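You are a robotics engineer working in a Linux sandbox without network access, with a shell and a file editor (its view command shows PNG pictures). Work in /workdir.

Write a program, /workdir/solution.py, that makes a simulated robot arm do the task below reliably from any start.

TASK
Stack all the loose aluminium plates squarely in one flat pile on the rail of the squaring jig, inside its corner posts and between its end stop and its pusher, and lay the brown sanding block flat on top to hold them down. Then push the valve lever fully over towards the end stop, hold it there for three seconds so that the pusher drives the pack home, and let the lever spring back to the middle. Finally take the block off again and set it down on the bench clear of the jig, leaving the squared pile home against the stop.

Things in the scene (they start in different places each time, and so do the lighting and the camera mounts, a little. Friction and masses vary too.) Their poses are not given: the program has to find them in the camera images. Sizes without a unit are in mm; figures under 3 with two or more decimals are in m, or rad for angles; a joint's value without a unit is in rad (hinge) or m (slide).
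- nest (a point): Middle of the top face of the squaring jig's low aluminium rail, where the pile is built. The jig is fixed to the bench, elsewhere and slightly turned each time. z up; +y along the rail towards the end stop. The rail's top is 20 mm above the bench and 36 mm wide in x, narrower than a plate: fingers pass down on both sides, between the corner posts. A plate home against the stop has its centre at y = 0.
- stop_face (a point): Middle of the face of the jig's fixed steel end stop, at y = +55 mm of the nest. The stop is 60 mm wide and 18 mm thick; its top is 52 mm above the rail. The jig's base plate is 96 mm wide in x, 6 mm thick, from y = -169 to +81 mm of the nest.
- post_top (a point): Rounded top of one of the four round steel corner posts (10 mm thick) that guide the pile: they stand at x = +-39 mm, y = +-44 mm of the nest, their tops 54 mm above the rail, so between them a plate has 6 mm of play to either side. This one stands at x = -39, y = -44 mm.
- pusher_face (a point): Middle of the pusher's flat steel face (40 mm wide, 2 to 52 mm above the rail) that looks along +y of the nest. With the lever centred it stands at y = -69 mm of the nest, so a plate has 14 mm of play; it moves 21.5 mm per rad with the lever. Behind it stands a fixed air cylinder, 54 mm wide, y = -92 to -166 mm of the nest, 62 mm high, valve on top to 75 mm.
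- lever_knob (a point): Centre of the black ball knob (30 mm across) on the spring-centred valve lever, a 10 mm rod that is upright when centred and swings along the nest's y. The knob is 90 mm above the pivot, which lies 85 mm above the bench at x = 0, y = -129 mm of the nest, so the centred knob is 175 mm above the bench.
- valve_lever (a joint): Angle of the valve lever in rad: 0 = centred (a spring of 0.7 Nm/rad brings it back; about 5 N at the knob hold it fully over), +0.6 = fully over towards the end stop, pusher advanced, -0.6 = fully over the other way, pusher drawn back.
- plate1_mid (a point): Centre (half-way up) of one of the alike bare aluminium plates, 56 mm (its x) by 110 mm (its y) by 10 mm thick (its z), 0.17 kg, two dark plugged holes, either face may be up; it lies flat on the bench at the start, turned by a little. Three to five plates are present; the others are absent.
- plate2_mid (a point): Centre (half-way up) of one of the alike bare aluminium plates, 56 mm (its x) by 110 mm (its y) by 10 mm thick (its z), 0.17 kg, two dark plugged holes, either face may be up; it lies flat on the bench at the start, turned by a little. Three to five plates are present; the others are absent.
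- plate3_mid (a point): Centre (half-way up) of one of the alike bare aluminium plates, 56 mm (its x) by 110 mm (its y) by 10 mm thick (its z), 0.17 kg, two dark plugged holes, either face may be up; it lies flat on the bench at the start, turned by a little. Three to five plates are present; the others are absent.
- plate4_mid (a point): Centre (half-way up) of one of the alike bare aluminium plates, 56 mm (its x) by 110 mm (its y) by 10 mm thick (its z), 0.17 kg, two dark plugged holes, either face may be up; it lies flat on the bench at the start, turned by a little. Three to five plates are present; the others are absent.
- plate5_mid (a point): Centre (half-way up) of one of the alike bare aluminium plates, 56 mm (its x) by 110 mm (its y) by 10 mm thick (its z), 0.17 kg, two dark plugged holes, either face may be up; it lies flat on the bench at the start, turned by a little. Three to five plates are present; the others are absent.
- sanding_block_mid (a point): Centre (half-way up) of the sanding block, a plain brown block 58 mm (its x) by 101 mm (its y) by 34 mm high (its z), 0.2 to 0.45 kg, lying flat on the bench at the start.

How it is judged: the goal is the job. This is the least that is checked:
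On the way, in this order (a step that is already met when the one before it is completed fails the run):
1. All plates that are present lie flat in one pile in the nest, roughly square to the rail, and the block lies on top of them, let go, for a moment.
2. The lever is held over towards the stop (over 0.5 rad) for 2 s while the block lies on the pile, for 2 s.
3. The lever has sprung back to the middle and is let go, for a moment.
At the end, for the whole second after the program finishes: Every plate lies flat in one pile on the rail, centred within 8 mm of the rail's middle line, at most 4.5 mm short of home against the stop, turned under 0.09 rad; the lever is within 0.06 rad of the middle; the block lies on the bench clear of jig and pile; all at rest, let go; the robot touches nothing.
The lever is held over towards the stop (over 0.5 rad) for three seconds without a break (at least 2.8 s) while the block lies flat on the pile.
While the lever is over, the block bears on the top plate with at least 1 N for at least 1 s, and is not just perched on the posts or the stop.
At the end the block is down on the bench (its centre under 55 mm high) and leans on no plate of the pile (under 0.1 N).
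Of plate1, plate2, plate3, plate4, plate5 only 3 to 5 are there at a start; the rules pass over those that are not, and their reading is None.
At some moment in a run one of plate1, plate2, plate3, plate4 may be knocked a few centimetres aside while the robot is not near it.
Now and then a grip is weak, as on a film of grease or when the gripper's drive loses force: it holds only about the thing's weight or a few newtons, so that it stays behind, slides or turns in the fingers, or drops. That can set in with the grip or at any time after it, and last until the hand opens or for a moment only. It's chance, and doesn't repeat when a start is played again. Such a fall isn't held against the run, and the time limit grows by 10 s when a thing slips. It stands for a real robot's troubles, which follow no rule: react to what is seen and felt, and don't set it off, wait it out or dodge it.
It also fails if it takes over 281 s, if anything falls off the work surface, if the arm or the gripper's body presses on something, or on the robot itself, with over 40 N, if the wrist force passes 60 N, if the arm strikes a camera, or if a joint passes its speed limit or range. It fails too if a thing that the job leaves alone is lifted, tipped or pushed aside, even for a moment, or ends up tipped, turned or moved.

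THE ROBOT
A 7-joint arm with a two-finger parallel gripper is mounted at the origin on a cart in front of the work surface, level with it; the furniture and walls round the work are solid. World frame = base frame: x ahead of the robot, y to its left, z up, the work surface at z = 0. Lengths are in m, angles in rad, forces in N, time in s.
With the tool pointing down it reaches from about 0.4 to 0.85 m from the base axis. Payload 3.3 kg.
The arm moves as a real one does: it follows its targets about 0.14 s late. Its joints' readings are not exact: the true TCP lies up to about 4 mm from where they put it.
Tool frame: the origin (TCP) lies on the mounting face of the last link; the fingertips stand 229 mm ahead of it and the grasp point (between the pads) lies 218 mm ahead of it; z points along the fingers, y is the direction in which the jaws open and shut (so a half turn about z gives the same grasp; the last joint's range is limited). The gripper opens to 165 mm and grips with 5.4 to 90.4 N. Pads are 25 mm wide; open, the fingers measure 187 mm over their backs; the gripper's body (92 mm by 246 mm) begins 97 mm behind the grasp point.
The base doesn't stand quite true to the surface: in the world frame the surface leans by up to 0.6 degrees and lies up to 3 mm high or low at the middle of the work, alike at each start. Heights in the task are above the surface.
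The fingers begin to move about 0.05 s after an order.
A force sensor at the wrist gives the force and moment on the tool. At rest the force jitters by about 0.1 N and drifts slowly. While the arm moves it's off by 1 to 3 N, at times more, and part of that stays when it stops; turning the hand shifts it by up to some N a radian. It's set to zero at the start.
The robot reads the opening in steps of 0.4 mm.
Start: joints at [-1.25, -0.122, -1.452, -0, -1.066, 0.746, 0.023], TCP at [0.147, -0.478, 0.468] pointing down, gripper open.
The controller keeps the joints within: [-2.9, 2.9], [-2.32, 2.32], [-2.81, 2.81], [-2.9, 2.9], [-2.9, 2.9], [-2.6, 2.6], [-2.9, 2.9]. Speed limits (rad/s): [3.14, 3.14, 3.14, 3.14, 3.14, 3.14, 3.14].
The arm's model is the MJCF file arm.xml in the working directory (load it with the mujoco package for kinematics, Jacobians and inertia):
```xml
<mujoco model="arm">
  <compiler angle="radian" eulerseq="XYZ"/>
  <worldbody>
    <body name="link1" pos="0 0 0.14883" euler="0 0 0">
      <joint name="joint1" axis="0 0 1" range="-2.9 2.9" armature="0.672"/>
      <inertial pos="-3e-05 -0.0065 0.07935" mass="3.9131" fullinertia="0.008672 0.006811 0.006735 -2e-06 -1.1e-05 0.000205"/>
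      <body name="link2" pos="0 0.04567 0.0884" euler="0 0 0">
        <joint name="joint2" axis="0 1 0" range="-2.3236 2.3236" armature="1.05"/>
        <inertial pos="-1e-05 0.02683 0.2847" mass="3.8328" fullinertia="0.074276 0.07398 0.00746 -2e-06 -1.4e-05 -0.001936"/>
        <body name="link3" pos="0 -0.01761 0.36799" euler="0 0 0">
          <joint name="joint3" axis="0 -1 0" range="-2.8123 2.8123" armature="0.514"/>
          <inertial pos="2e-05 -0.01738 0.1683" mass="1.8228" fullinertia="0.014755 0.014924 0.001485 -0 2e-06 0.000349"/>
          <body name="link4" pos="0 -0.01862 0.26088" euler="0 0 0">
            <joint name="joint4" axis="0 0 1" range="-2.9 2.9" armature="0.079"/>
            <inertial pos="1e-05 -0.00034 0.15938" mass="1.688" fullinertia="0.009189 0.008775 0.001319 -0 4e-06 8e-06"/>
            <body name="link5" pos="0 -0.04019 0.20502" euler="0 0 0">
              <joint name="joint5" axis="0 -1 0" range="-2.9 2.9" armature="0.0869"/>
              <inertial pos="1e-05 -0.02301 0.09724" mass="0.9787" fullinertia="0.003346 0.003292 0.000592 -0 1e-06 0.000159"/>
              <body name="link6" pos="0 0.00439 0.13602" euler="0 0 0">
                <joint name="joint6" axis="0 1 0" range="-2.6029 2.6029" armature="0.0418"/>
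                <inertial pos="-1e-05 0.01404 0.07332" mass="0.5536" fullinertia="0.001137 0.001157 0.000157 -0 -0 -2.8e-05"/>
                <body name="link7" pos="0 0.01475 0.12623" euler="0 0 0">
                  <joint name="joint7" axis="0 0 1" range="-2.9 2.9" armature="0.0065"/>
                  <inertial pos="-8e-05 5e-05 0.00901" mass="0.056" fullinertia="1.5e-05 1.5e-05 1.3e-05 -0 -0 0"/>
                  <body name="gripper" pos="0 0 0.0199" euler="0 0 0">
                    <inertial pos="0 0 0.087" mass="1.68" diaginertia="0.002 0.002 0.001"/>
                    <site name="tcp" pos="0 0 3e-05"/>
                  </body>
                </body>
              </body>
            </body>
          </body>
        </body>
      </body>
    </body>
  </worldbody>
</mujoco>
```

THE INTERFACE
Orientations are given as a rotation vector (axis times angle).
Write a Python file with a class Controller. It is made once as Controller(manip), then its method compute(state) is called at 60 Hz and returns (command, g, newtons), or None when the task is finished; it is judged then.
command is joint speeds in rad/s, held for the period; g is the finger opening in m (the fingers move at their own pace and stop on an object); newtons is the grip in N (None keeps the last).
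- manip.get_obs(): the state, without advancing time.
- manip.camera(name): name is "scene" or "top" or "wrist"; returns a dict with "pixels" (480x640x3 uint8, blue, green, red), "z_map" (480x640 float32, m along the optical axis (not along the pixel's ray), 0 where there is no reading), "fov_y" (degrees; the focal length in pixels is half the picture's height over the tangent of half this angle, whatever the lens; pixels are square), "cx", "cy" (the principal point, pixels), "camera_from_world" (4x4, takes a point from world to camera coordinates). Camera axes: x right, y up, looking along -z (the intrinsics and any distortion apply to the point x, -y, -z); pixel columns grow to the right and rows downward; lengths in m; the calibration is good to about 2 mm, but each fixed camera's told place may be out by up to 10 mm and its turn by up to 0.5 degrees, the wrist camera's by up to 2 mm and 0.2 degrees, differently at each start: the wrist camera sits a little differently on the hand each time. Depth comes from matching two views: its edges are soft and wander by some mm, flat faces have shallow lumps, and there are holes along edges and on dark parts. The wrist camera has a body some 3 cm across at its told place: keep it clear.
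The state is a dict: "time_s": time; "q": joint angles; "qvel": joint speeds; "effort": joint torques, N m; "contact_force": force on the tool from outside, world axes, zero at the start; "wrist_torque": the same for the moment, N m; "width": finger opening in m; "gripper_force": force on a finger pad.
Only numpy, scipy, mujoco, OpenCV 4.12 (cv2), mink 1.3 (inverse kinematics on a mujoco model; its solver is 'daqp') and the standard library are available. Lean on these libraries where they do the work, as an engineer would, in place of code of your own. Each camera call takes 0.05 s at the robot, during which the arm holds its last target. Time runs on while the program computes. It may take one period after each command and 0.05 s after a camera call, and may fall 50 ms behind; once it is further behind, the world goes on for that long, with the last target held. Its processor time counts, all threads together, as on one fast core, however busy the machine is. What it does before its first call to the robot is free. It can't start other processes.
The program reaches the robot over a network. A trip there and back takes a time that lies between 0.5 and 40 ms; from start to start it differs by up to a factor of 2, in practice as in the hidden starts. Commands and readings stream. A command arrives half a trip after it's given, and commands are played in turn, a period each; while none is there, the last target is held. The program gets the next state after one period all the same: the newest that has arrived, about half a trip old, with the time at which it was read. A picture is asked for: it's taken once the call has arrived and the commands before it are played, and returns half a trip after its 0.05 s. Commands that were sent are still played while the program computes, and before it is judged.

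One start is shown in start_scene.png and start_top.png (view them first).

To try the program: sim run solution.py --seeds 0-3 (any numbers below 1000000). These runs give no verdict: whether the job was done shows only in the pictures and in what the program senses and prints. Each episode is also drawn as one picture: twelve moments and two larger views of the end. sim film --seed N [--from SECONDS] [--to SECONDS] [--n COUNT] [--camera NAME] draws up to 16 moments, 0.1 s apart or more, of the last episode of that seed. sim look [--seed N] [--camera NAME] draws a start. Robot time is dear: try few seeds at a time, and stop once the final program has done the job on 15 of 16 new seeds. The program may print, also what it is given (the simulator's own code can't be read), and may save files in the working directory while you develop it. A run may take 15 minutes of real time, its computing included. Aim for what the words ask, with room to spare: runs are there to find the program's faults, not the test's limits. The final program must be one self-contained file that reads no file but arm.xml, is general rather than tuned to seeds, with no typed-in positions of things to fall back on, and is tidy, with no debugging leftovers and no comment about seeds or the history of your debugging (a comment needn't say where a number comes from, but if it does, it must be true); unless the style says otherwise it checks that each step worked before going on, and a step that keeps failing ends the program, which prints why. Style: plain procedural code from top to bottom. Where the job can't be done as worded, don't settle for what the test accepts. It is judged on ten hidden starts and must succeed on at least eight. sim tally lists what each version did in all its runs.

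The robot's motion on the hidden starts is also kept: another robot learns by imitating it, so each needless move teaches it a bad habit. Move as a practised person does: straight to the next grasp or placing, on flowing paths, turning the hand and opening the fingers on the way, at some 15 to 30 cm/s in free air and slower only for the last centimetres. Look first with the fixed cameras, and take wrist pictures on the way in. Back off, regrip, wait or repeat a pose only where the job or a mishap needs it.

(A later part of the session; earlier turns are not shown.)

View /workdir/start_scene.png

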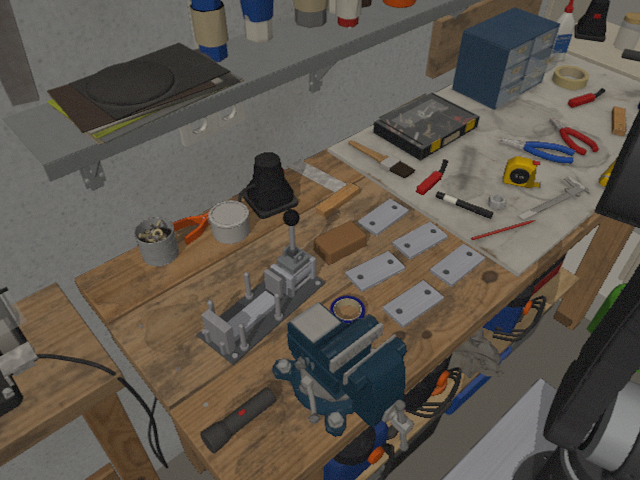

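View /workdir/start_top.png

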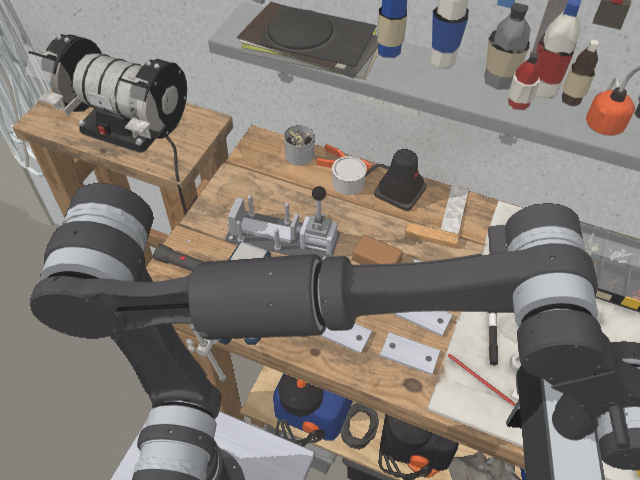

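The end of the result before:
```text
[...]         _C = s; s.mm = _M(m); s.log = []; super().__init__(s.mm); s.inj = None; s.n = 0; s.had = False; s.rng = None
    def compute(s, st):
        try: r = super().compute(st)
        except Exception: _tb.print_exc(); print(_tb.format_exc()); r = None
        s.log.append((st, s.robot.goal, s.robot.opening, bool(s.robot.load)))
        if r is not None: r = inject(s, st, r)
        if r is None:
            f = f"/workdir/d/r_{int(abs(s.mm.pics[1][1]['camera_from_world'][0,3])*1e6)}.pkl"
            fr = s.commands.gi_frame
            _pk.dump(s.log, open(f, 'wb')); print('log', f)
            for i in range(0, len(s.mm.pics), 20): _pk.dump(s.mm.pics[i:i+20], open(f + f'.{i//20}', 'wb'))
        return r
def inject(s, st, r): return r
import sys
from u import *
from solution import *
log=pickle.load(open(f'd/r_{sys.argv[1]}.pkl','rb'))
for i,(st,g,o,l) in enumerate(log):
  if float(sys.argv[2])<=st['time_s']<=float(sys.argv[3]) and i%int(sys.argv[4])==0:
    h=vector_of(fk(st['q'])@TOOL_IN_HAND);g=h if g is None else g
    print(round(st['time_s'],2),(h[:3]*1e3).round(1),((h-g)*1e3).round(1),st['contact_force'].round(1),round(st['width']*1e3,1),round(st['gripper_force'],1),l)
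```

```bash
cd /workdir && cat o.txt | head -80; rm -f d/r_*; sim run dev.py --seeds 200 > o2.txt 2>&1; cat o2.txt
```

```text
seed 7: ran (45.97 s, 0.27 s of it while the program computed)
  peaks (forces smoothed over 0.04 s; joint_speed as a share of its limit): {'wrist_N': 10.46, 'joint_speed': 0.49}
  printed:
      [0.00] fit_jig ([599.7, 189.3, 20.0, -0.0, 0.0, -62.2], [1.3, -2.2], np.float64(0.86)) (75ms)
      [0.00] find_knob [575.4  57.4 175. ] (16ms)
    found the jig, the block and 3 plates
      [6.22] fit_jig ([589.5, 190.4, 17.4, -2.1, 15.7, -80.1], [-5.0, -1.7], np.float64(0.97)) (40ms)
      [6.22] measure_load [0.1 0.5] (0ms)
      [7.78] touch 1.1
      [9.44] find_in_pile ('plate', [-0.9, -6.8, 9.9, -1.4, -2.1, 7.8]) (12ms)
      [13.77] measure_load [ 0.5 -0.7] (0ms)
      [15.26] touch 1.4
      [16.84] find_in_pile ('plate', [-1.1, -6.4, 20.0, -1.0, -1.6, 3.8]) (12ms)
      [21.87] measure_load [-0.1 -0. ] (0ms)
      [23.34] touch 0.8
      [24.86] find_in_pile ('plate', [-0.9, -6.6, 30.0, -0.5, -0.8, -4.5]) (12ms)
    3 plates are stacked
      [30.12] measure_load [2.4 0.7] (0ms)
      [31.36] touch 1.6
      [32.94] find_in_pile ('block', [-2.9, -7.5, 63.5, 3.0, -3.5, -9.5]) (12ms)
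      [34.99] find_in_pile ('block', [-3.0, -1.8, 63.7, 0.4, -2.2, -2.9]) (16ms)
      [40.20] find_knob [577.2  59.4 175. ] (16ms)
      [41.43] find_in_pile ('plate', [-2.5, 1.2, 29.9, 0.1, -0.4, -0.4]) (16ms)
      [41.43] measure_load [1.2 0.8] (4ms)
      [43.51] touch -1.4
    SCENE True [[-4.5, -1.1, 30.7, 16.9, 71.9, -6.9]]
    done: the pile is home and the block is on the bench
    log /workdir/d/r_190030.pkl
seed 7 drawn, picture: /workdir/pics/film_45_7.png
1 run
seed 17: ran (62.69 s, 0.41 s of it while the program computed)
  peaks (forces smoothed over 0.04 s; joint_speed as a share of its limit): {'wrist_N': 12.87, 'joint_speed': 0.48}
  printed:
      [0.00] fit_jig ([617.1, 164.8, 20.0, -0.0, 0.0, -17.3], [3.2, -2.5], np.float64(0.89)) (88ms)
      [0.00] find_knob [600.9  29.7 175. ] (16ms)
    found the jig, the block and 5 plates
      [6.12] fit_jig ([597.4, 159.0, 18.7, 0.3, 15.1, -40.0], [-2.2, -1.9], np.float64(0.96)) (44ms)
      [6.12] measure_load [0.3 0.3] (0ms)
      [7.72] touch 0.9
      [9.36] find_in_pile ('plate', [-0.6, -7.1, 10.1, -0.8, -1.6, -15.2]) (16ms)
    11.9 s: the plate slipped out of the fingers
      [15.32] measure_load [-0.  -0.1] (0ms)
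      [16.88] touch 0.5
      [18.46] find_in_pile ('plate', [-0.8, -7.6, 20.1, -0.7, -1.1, 32.8]) (15ms)
      [22.52] measure_load [ 0.6 -0.7] (0ms)
      [23.95] touch 1.3
      [25.43] find_in_pile ('plate', [-0.8, -7.3, 30.1, 1.2, 0.1, -3.0]) (16ms)
      [29.57] measure_load [ 0.3 -0.1] (0ms)
      [30.89] touch 1.0
      [32.32] find_in_pile ('plate', [-0.9, -7.3, 40.0, 0.2, -2.0, -6.4]) (16ms)
      [36.95] measure_load [-0.1  0.3] (0ms)
      [38.21] touch 0.5
      [39.56] find_in_pile ('plate', [-0.9, -6.8, 50.0, 0.1, -1.6, 1.9]) (12ms)
    5 plates are stacked
    43.0 s: the block slipped out of the fingers
      [47.10] measure_load [4.1 1. ] (0ms)
      [48.31] touch 1.6
      [49.74] find_in_pile ('block', [-1.8, -6.9, 83.9, 6.8, -5.2, -2.5]) (12ms)
      [51.81] find_in_pile ('block', [-1.5, 0.3, 83.7, 0.4, -3.1, -1.0]) (16ms)
      [56.96] find_knob [600.4  30.  175. ] (16ms)
      [58.03] find_in_pile ('plate', [-6.3, 0.9, 50.0, -1.1, -0.8, -3.3]) (16ms)
      [58.03] measure_load [ 8.4 -0.7] (0ms)
      [60.15] touch -0.4
    SCENE True [[-7.9, -0.9, 49.9, -13.3, 41.4, -32.8]]
    done: the pile is home and the block is on the bench
    log /workdir/d/r_175024.pkl
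seed 18: ran (56.7 s, 0.53 s of it while the program computed)
  peaks (forces smoothed over 0.04 s; joint_speed as a share of its limit): {'wrist_N': 10.12, 'joint_speed': 0.49}
  printed:
      [0.00] fit_jig ([594.4, 176.0, 20.0, -0.0, 0.0, -114.5], [3.6, 0.6], np.float64(0.88)) (76ms)
      [0.00] find_knob [581.9  52.7 175. ] (12ms)
    found the jig, the block and 4 plates
      [6.28] fit_jig ([581.3, 181.4, 18.8, -0.2, 16.7, -128.1], [-5.7, -1.7], np.float64(0.97)) (46ms)
      [6.28] measure_load [0.2 0.4] (2ms)
      [7.87] touch 0.9
      [9.50] find_in_pile ('plate', [-1.0, -6.7, 10.0, -0.4, -0.9, 5.1]) (16ms)
    12.1 s: the plate slipped out of the fingers
      [15.54] measure_load [-0.1 -0.7] (0ms)
      [17.10] touch 0.5
      [18.67] find_in_pile ('plate', [-1.1, -7.0, 20.0, -0.3, -1.7, -3.5]) (12ms)
seed 200: ran (51.9 s, 0.28 s of it while the program computed)
  peaks (forces smoothed over 0.04 s; joint_speed as a share of its limit): {'wrist_N': 10.72, 'joint_speed': 0.49}
  printed:
      [0.00] fit_jig ([603.2, 181.5, 20.0, -0.0, 0.0, -73.9], [3.0, 5.0], np.float64(0.87)) (84ms)
      [0.00] find_knob [586.2  48.4 175. ] (16ms)
    found the jig, the block and 4 plates
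      [6.21] fit_jig ([589.9, 181.2, 15.9, 0.6, 17.9, -95.1], [-2.3, -3.4], np.float64(0.97)) (43ms)
      [6.21] measure_load [0.1 0.8] (0ms)
      [7.78] touch 1.1
      [9.44] find_in_pile ('plate', [-1.5, -7.0, 10.1, 0.3, -1.3, -1.2]) (14ms)
      [13.47] measure_load [-0.2 -0.5] (0ms)
      [15.00] touch 0.7
      [16.59] find_in_pile ('plate', [-1.5, -6.4, 20.1, -0.8, 0.0, -8.3]) (16ms)
      [20.82] measure_load [ 0.2 -0. ] (0ms)
      [22.21] touch 1.3
      [23.73] find_in_pile ('plate', [-1.4, -6.4, 30.1, -2.0, -0.8, -4.5]) (20ms)
      [28.61] measure_load [-0.2 -0. ] (0ms)
      [29.95] touch 0.8
      [31.39] find_in_pile ('plate', [-1.5, -6.1, 40.1, -0.8, 1.8, -2.4]) (12ms)
    4 plates are stacked
      [36.53] measure_load [2.8 1.2] (0ms)
      [37.73] touch 1.7
      [39.25] find_in_pile ('block', [-1.5, -6.6, 73.9, 4.9, -0.4, -4.6]) (12ms)
      [41.19] find_in_pile ('block', [-1.6, -1.7, 74.0, 1.8, -3.3, -5.9]) (12ms)
      [46.38] find_knob [583.5  48.7 175. ] (16ms)
      [47.54] find_in_pile ('plate', [-1.4, 0.5, 40.1, -0.7, -0.2, 2.4]) (16ms)
      [47.54] measure_load [2.4 1.1] (0ms)
      [49.43] touch -0.2
    SCENE True [[-1.7, -2.0, 40.2, 25.0, 5.2, 5.3]]
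    done: the pile is home and the block is on the bench
    log /workdir/d/r_227777.pkl
seed 200 drawn, picture: /workdir/pics/film_72_200.png
1 run
```

```bash
cd /workdir && sim run solution.py --seeds 208-211 2>&1 | tee o3.txt
```

```text
seed 208: ran (58.61 s, 0.33 s of it while the program computed)
  peaks (forces smoothed over 0.04 s; joint_speed as a share of its limit): {'wrist_N': 13.11, 'joint_speed': 0.49}
  printed:
    found the jig, the block and 4 plates
    27.7 s: the plate slipped out of the fingers
    4 plates are stacked
    done: the pile is home and the block is on the bench
seed 209: ran (55.01 s, 0.23 s of it while the program computed)
  peaks (forces smoothed over 0.04 s; joint_speed as a share of its limit): {'wrist_N': 10.57, 'joint_speed': 0.49}
  printed:
    found the jig, the block and 4 plates
    4 plates are stacked
    35.4 s: the block slipped out of the fingers
    done: the pile is home and the block is on the bench
seed 210: ran (57.87 s, 0.19 s of it while the program computed)
  peaks (forces smoothed over 0.04 s; joint_speed as a share of its limit): {'wrist_N': 11.6, 'joint_speed': 0.49}
  printed:
    found the jig, the block and 5 plates
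    5 plates are stacked
    done: the pile is home and the block is on the bench
seed 211: ran (45.78 s, 0.23 s of it while the program computed)
  peaks (forces smoothed over 0.04 s; joint_speed as a share of its limit): {'wrist_N': 12.64, 'joint_speed': 0.48}
  printed:
    found the jig, the block and 3 plates
    19.0 s: the plate slipped out of the fingers
    3 plates are stacked
    done: the pile is home and the block is on the bench
seed 208 drawn, picture: /workdir/pics/film_76_208.png
seed 209 drawn, picture: /workdir/pics/film_76_209.png
seed 210 drawn, picture: /workdir/pics/film_76_210.png
seed 211 drawn, picture: /workdir/pics/film_76_211.png
4 run
```

```bash
cd /workdir && sim run solution.py --seeds 212-215 2>&1 | tee o4.txt; ls pics | grep -E "_2[01][0-9]\.png"
```

View /workdir/pics/film_76_210.png

```text
seed 212: ran (57.62 s, 0.23 s of it while the program computed)
  peaks (forces smoothed over 0.04 s; joint_speed as a share of its limit): {'wrist_N': 11.04, 'joint_speed': 0.5}
  printed:
    found the jig, the block and 5 plates
    5 plates are stacked
    done: the pile is home and the block is on the bench
seed 213: ran (72.78 s, 1.24 s of it while the program computed)
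  peaks (forces smoothed over 0.04 s; joint_speed as a share of its limit): {'wrist_N': 10.43, 'joint_speed': 0.7}
  printed:
    found the jig, the block and 4 plates
    12.2 s: the plate slipped out of the fingers
    15.3 s: the plate slipped out of the fingers
    setting the plate down to get a better grip
    4 plates are stacked
    done: the pile is home and the block is on the bench
seed 214: ran (58.78 s, 0.2 s of it while the program computed)
  peaks (forces smoothed over 0.04 s; joint_speed as a share of its limit): {'wrist_N': 11.26, 'joint_speed': 0.49}
  printed:
    found the jig, the block and 5 plates
    5 plates are stacked
    done: the pile is home and the block is on the bench
seed 215: ran (80.63 s, 0.25 s of it while the program computed)
  peaks (forces smoothed over 0.04 s; joint_speed as a share of its limit): {'wrist_N': 14.09, 'joint_speed': 0.49}
  printed:
    found the jig, the block and 5 plates
    12.1 s: the plate slipped out of the fingers
    5 plates are stacked
    done: the pile is home and the block is on the bench
seed 212 drawn, picture: /workdir/pics/film_80_212.png
seed 213 drawn, picture: /workdir/pics/film_80_213.png
seed 214 drawn, picture: /workdir/pics/film_80_214.png
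seed 215 drawn, picture: /workdir/pics/film_80_215.png
4 run
film_71_200.png
film_71_201.png
film_71_202.png
film_71_203.png
film_71_204.png
film_71_205.png
film_71_206.png
film_71_207.png
film_72_200.png
film_76_208.png
film_76_209.png
film_76_210.png
film_76_211.png
film_80_212.png
film_80_213.png
film_80_214.png
film_80_215.png
part_3_200.png
part_4_200.png
```

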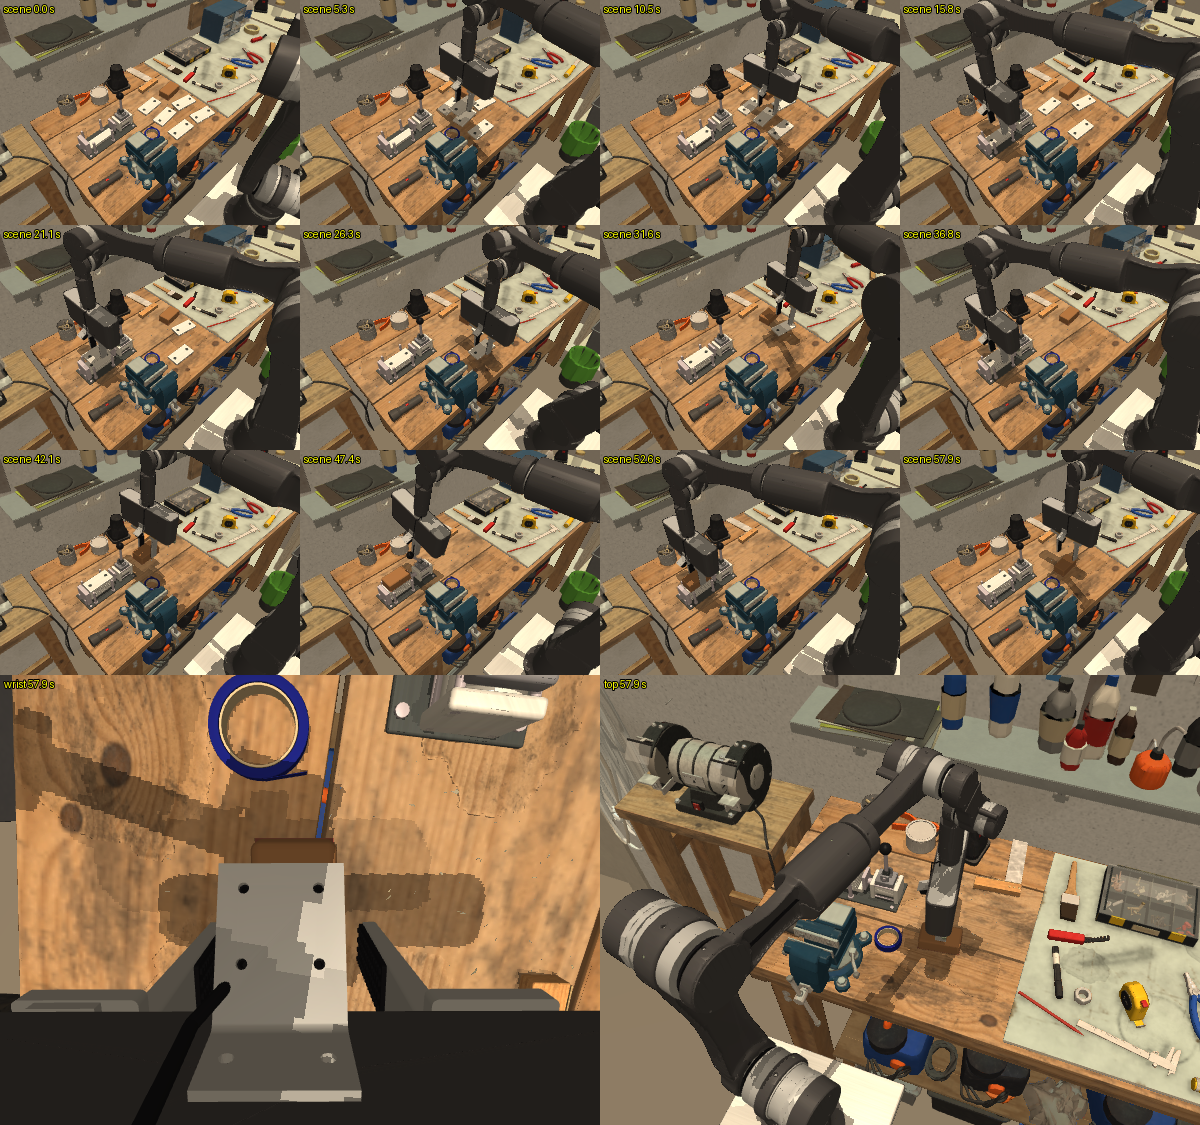

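View /workdir/pics/film_80_215.png

View /workdir/pics/film_80_213.png

```bash
cd /workdir && sim tally | tail -4
```

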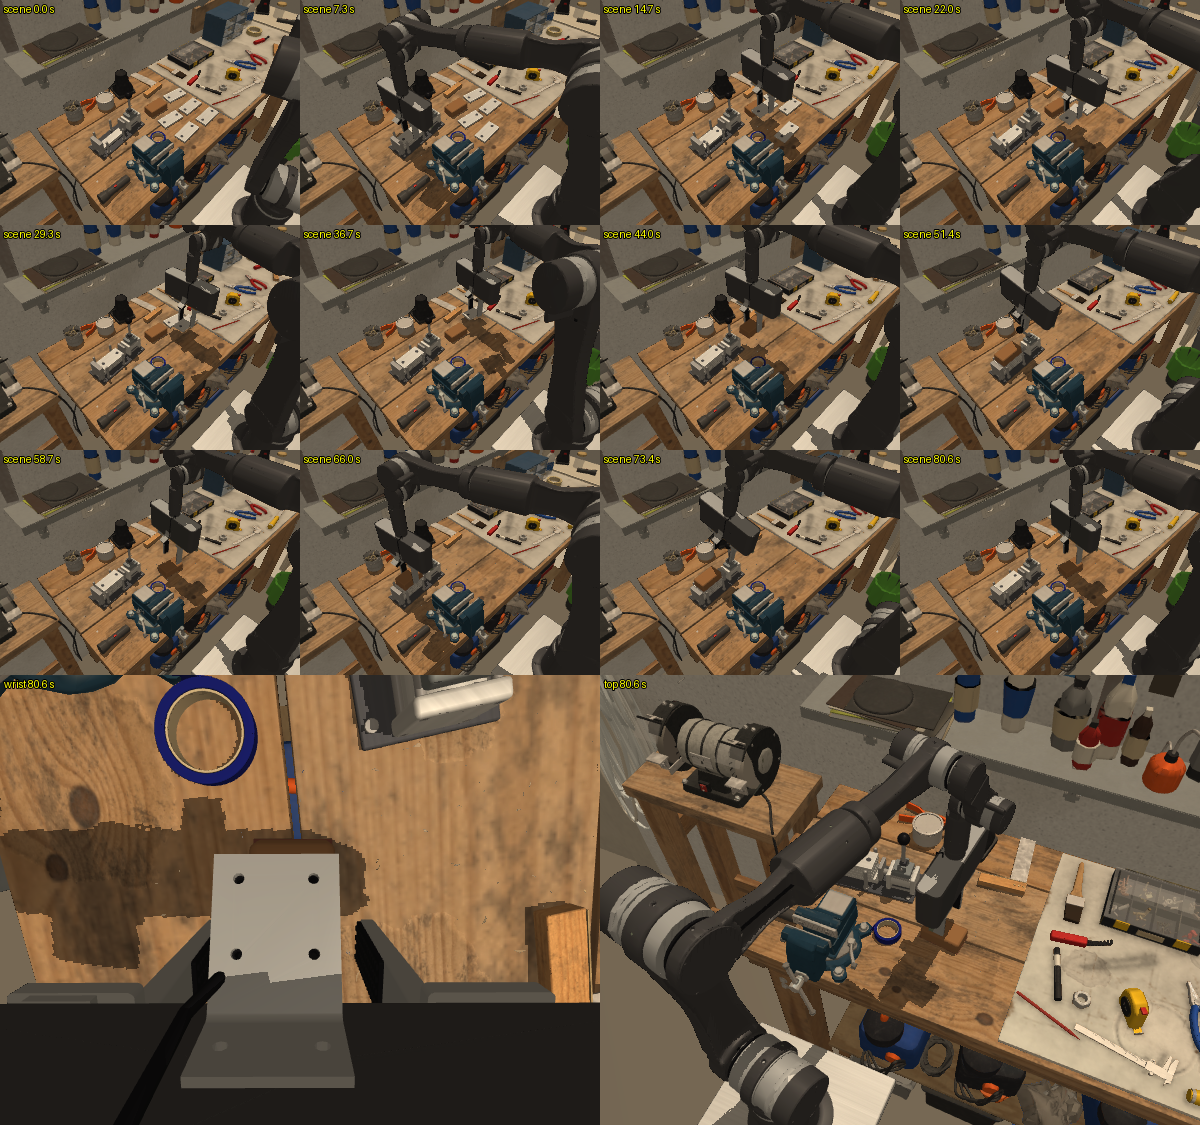

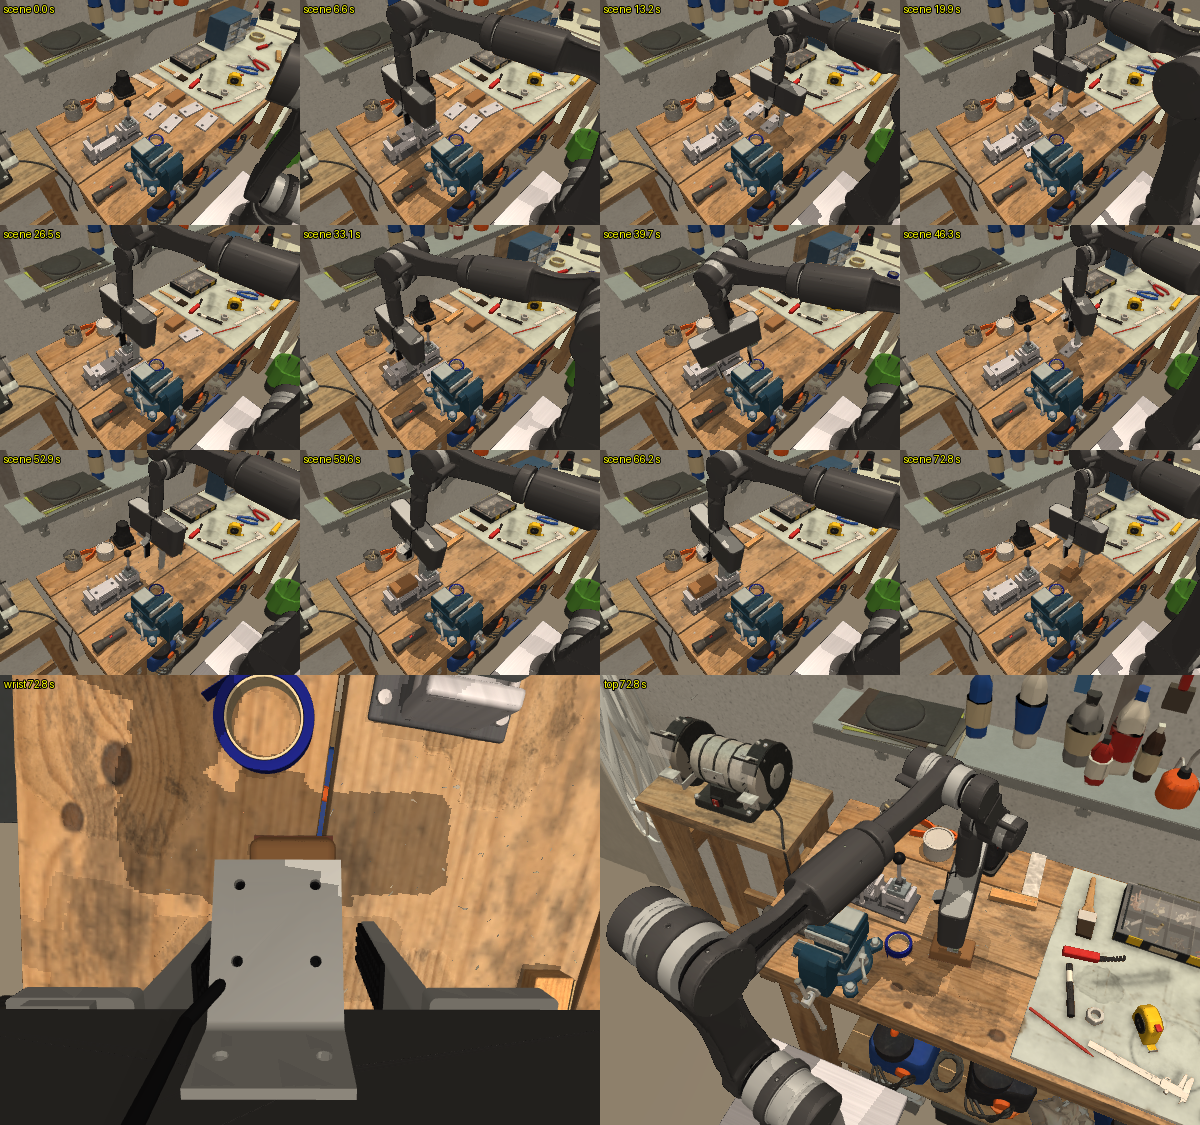

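```text
version 16, dev.py: 1 runs, on seeds 102; peak wrist force 10 N, highest fall 0 mm, largest shift of a thing to be left alone 1 mm
version 17, dev.py: 1 runs, on seeds 105; peak wrist force 0 N, highest fall 0 mm, largest shift of a thing to be left alone 1 mm
version 18, solution.py as it stands: 16 runs, on seeds 200-215; peak wrist force 33 N, highest fall 66 mm, largest shift of a thing to be left alone 2 mm
version 19, dev.py: 1 runs, on seeds 200; peak wrist force 11 N, highest fall 0 mm, largest shift of a thing to be left alone 1 mm
```

```bash
cd /workdir && sim film --seed 215 --from 56 --to 64 --n 16 --camera scene; sim film --seed 215 --from 56.5 --to 63 --n 12 --camera wrist
```

```text
picture: /workdir/pics/part_5_215.png
picture: /workdir/pics/part_6_215.png
```

View /workdir/pics/part_5_215.png

View /workdir/pics/part_6_215.png

```bash
cd /workdir && sim run dev.py --seeds 215 2>&1 | tail -32
```

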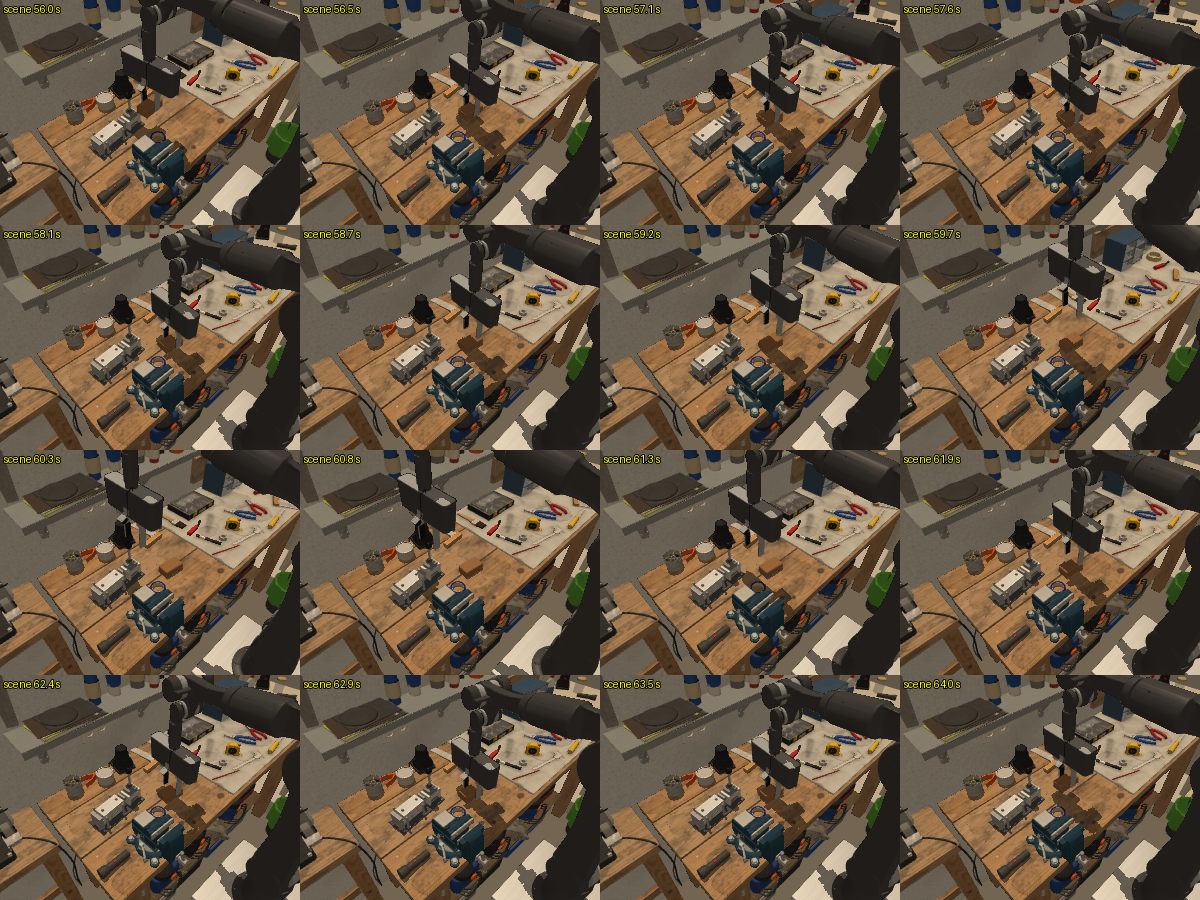

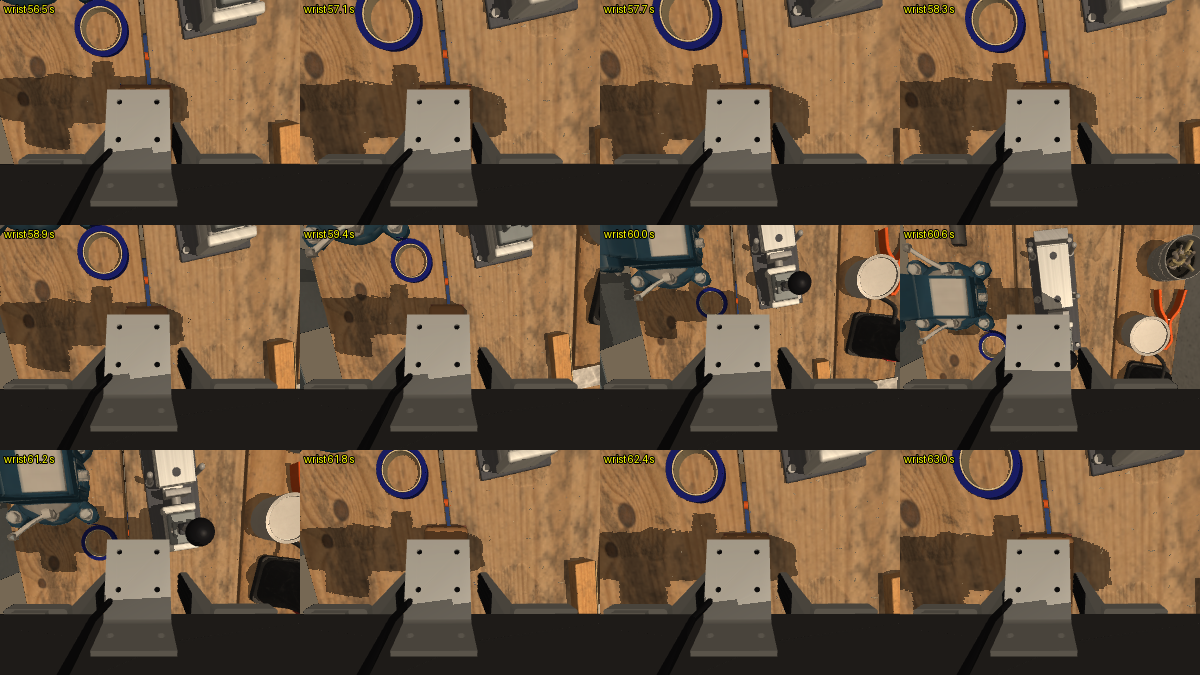

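```text
      [26.23] touch 1.3
      [27.74] find_in_pile ('plate', [-1.2, -6.5, 30.0, 1.3, -0.8, -0.2]) (12ms)
      [32.44] measure_load [-0.1  0.4] (0ms)
      [33.79] touch 0.9
      [35.23] find_in_pile ('plate', [-1.1, -6.9, 39.9, 1.5, -1.7, 2.8]) (12ms)
      [40.01] measure_load [0.5 0.9] (0ms)
      [41.18] touch 1.7
      [42.55] find_in_pile ('plate', [-1.1, -6.8, 50.0, 0.8, -0.4, -5.8]) (12ms)
    5 plates are stacked
      [46.53] measure_load [3.9 0.5] (4ms)
      [47.75] touch 1.7
      [49.20] find_in_pile ('block', [-0.9, -7.3, 83.8, 4.4, -4.1, -1.3]) (8ms)
      [51.36] find_in_pile ('block', [-1.1, -0.4, 83.9, 1.9, -2.0, 3.2]) (8ms)
      [56.56] find_knob [623.5  22.6 175. ] (12ms)
      [57.63] find_in_pile ('plate', [-1.2, -0.1, 49.9, 0.3, -1.6, 4.9]) (12ms)
      [57.63] measure_load [ 7.4 -0.8] (0ms)
      [59.77] touch -1.4
    SCENE False [[-0.6, -9.7, 50.3, 18.3, 11.8, -11.8]]
      [62.64] find_in_pile ('plate', [0.0, -8.3, 50.1, 0.3, 0.0, -0.4]) (16ms)
      [66.94] measure_load [3.  0.6] (0ms)
      [68.19] touch 0.9
      [69.64] find_in_pile ('block', [-1.6, -7.5, 83.8, 6.7, -5.7, 13.7]) (11ms)
      [71.82] find_in_pile ('block', [-0.9, 1.4, 84.0, 0.8, -3.2, -3.0]) (8ms)
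      [77.03] find_knob [626.4  24.  175. ] (12ms)
      [78.12] find_in_pile ('plate', [-0.1, 0.3, 50.0, 1.0, -1.9, 2.7]) (16ms)
      [78.12] measure_load [ 8.  -1.1] (0ms)
      [80.28] touch -1.3
    SCENE True [[-0.3, -1.9, 50.8, 5.9, 18.0, -18.6]]
    done: the pile is home and the block is on the bench
    log /workdir/d/r_210590.pkl
seed 215 drawn, picture: /workdir/pics/film_81_215.png
1 run
```

```bash
cd /workdir && python - <<'E'
import cv2,numpy as np
t=[]
for s in range(200,216):
    v=71 if s<208 else 76 if s<212 else 80
    im=cv2.imread(f'pics/film_{v}_{s}.png')[450:675,900:1200][60:180,55:235]
    im=cv2.resize(im,None,fx=2.2,fy=2.2,interpolation=cv2.INTER_CUBIC)
    cv2.putText(im,str(s),(5,22),0,0.8,(0,255,255),2);t.append(im)
cv2.imwrite('pics/ends.png',np.vstack([np.hstack(t[i:i+4]) for i in range(0,16,4)]))
E
awk 'length>120' solution.py | wc -l; grep -nEi "seed|debug|open\(|pickle|todo" solution.py; grep -n "^import\|^from" solution.py; python -m pyflakes solution.py 2>&1 | head; python - <<'E'
import ast,re
s=open('/workdir/solution.py').read()
for n in ast.parse(s).body:
    if isinstance(n,(ast.FunctionDef,ast.ClassDef)) and len(re.findall(r'\b'+n.name+r'\b',s))<2: print('unused',n.name)
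E
```

View /workdir/pics/ends.png

```text
0
9:from collections import deque
10:from itertools import combinations, product
11:from types import SimpleNamespace
13:import cv2
14:import mink
15:import mujoco
16:import numpy as np
17:from scipy.optimize import least_squares
18:from scipy.spatial.transform import Rotation
unused Controller
```

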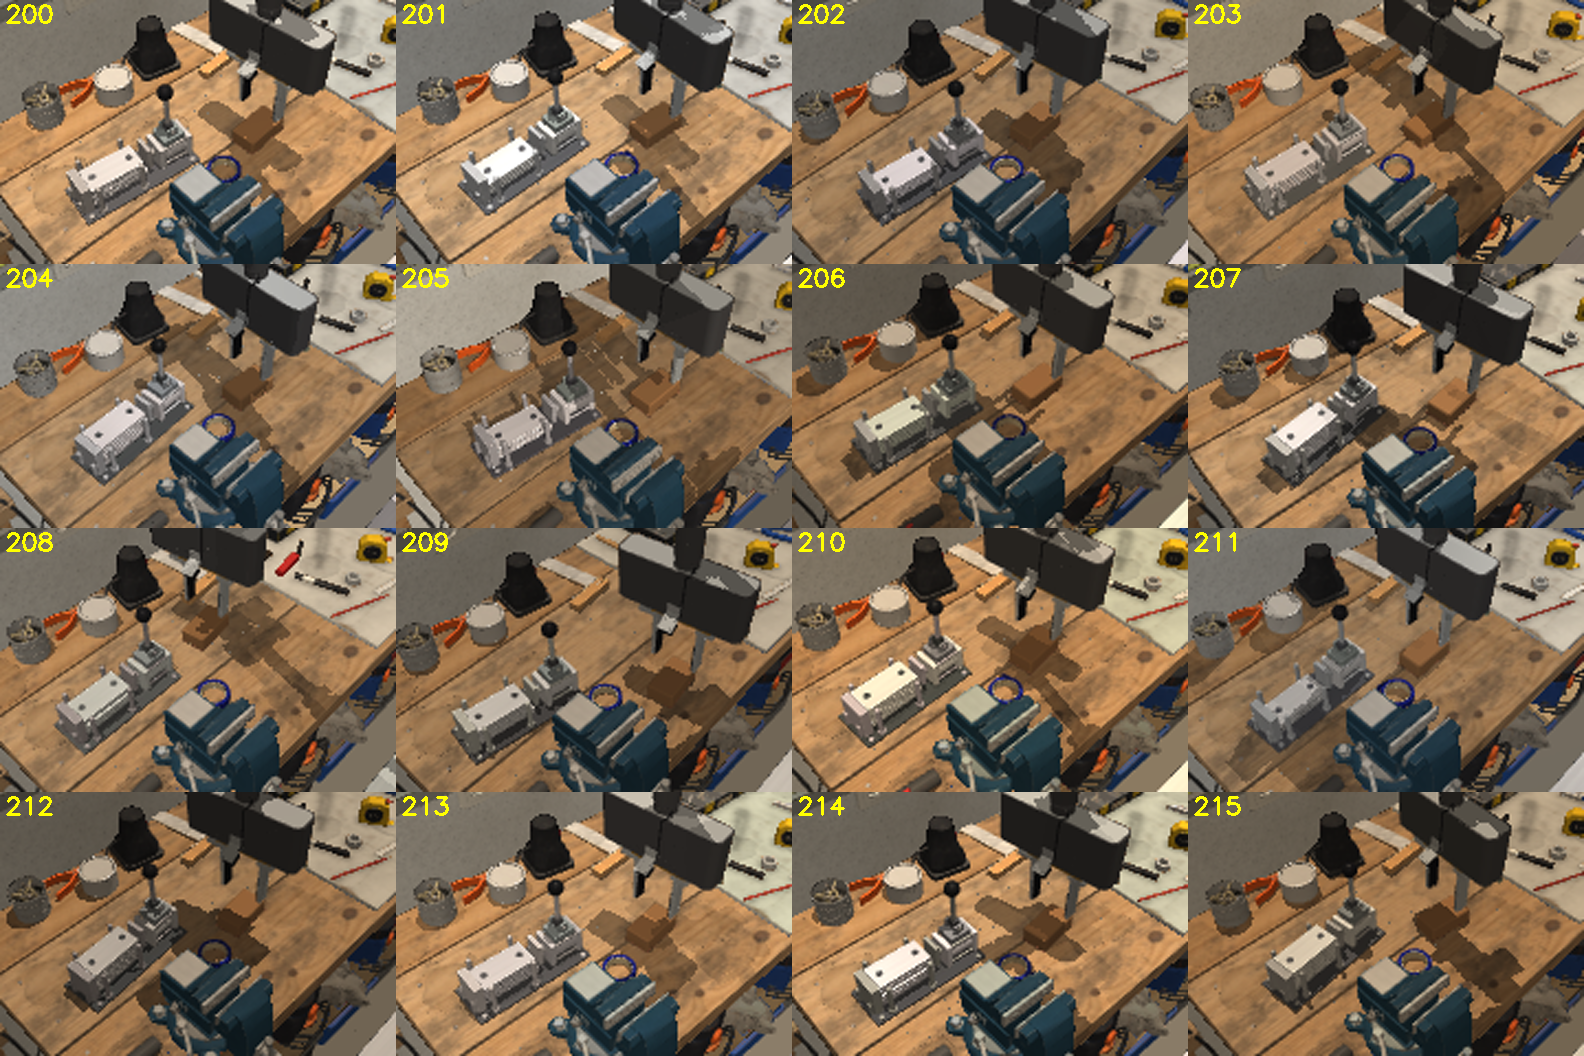

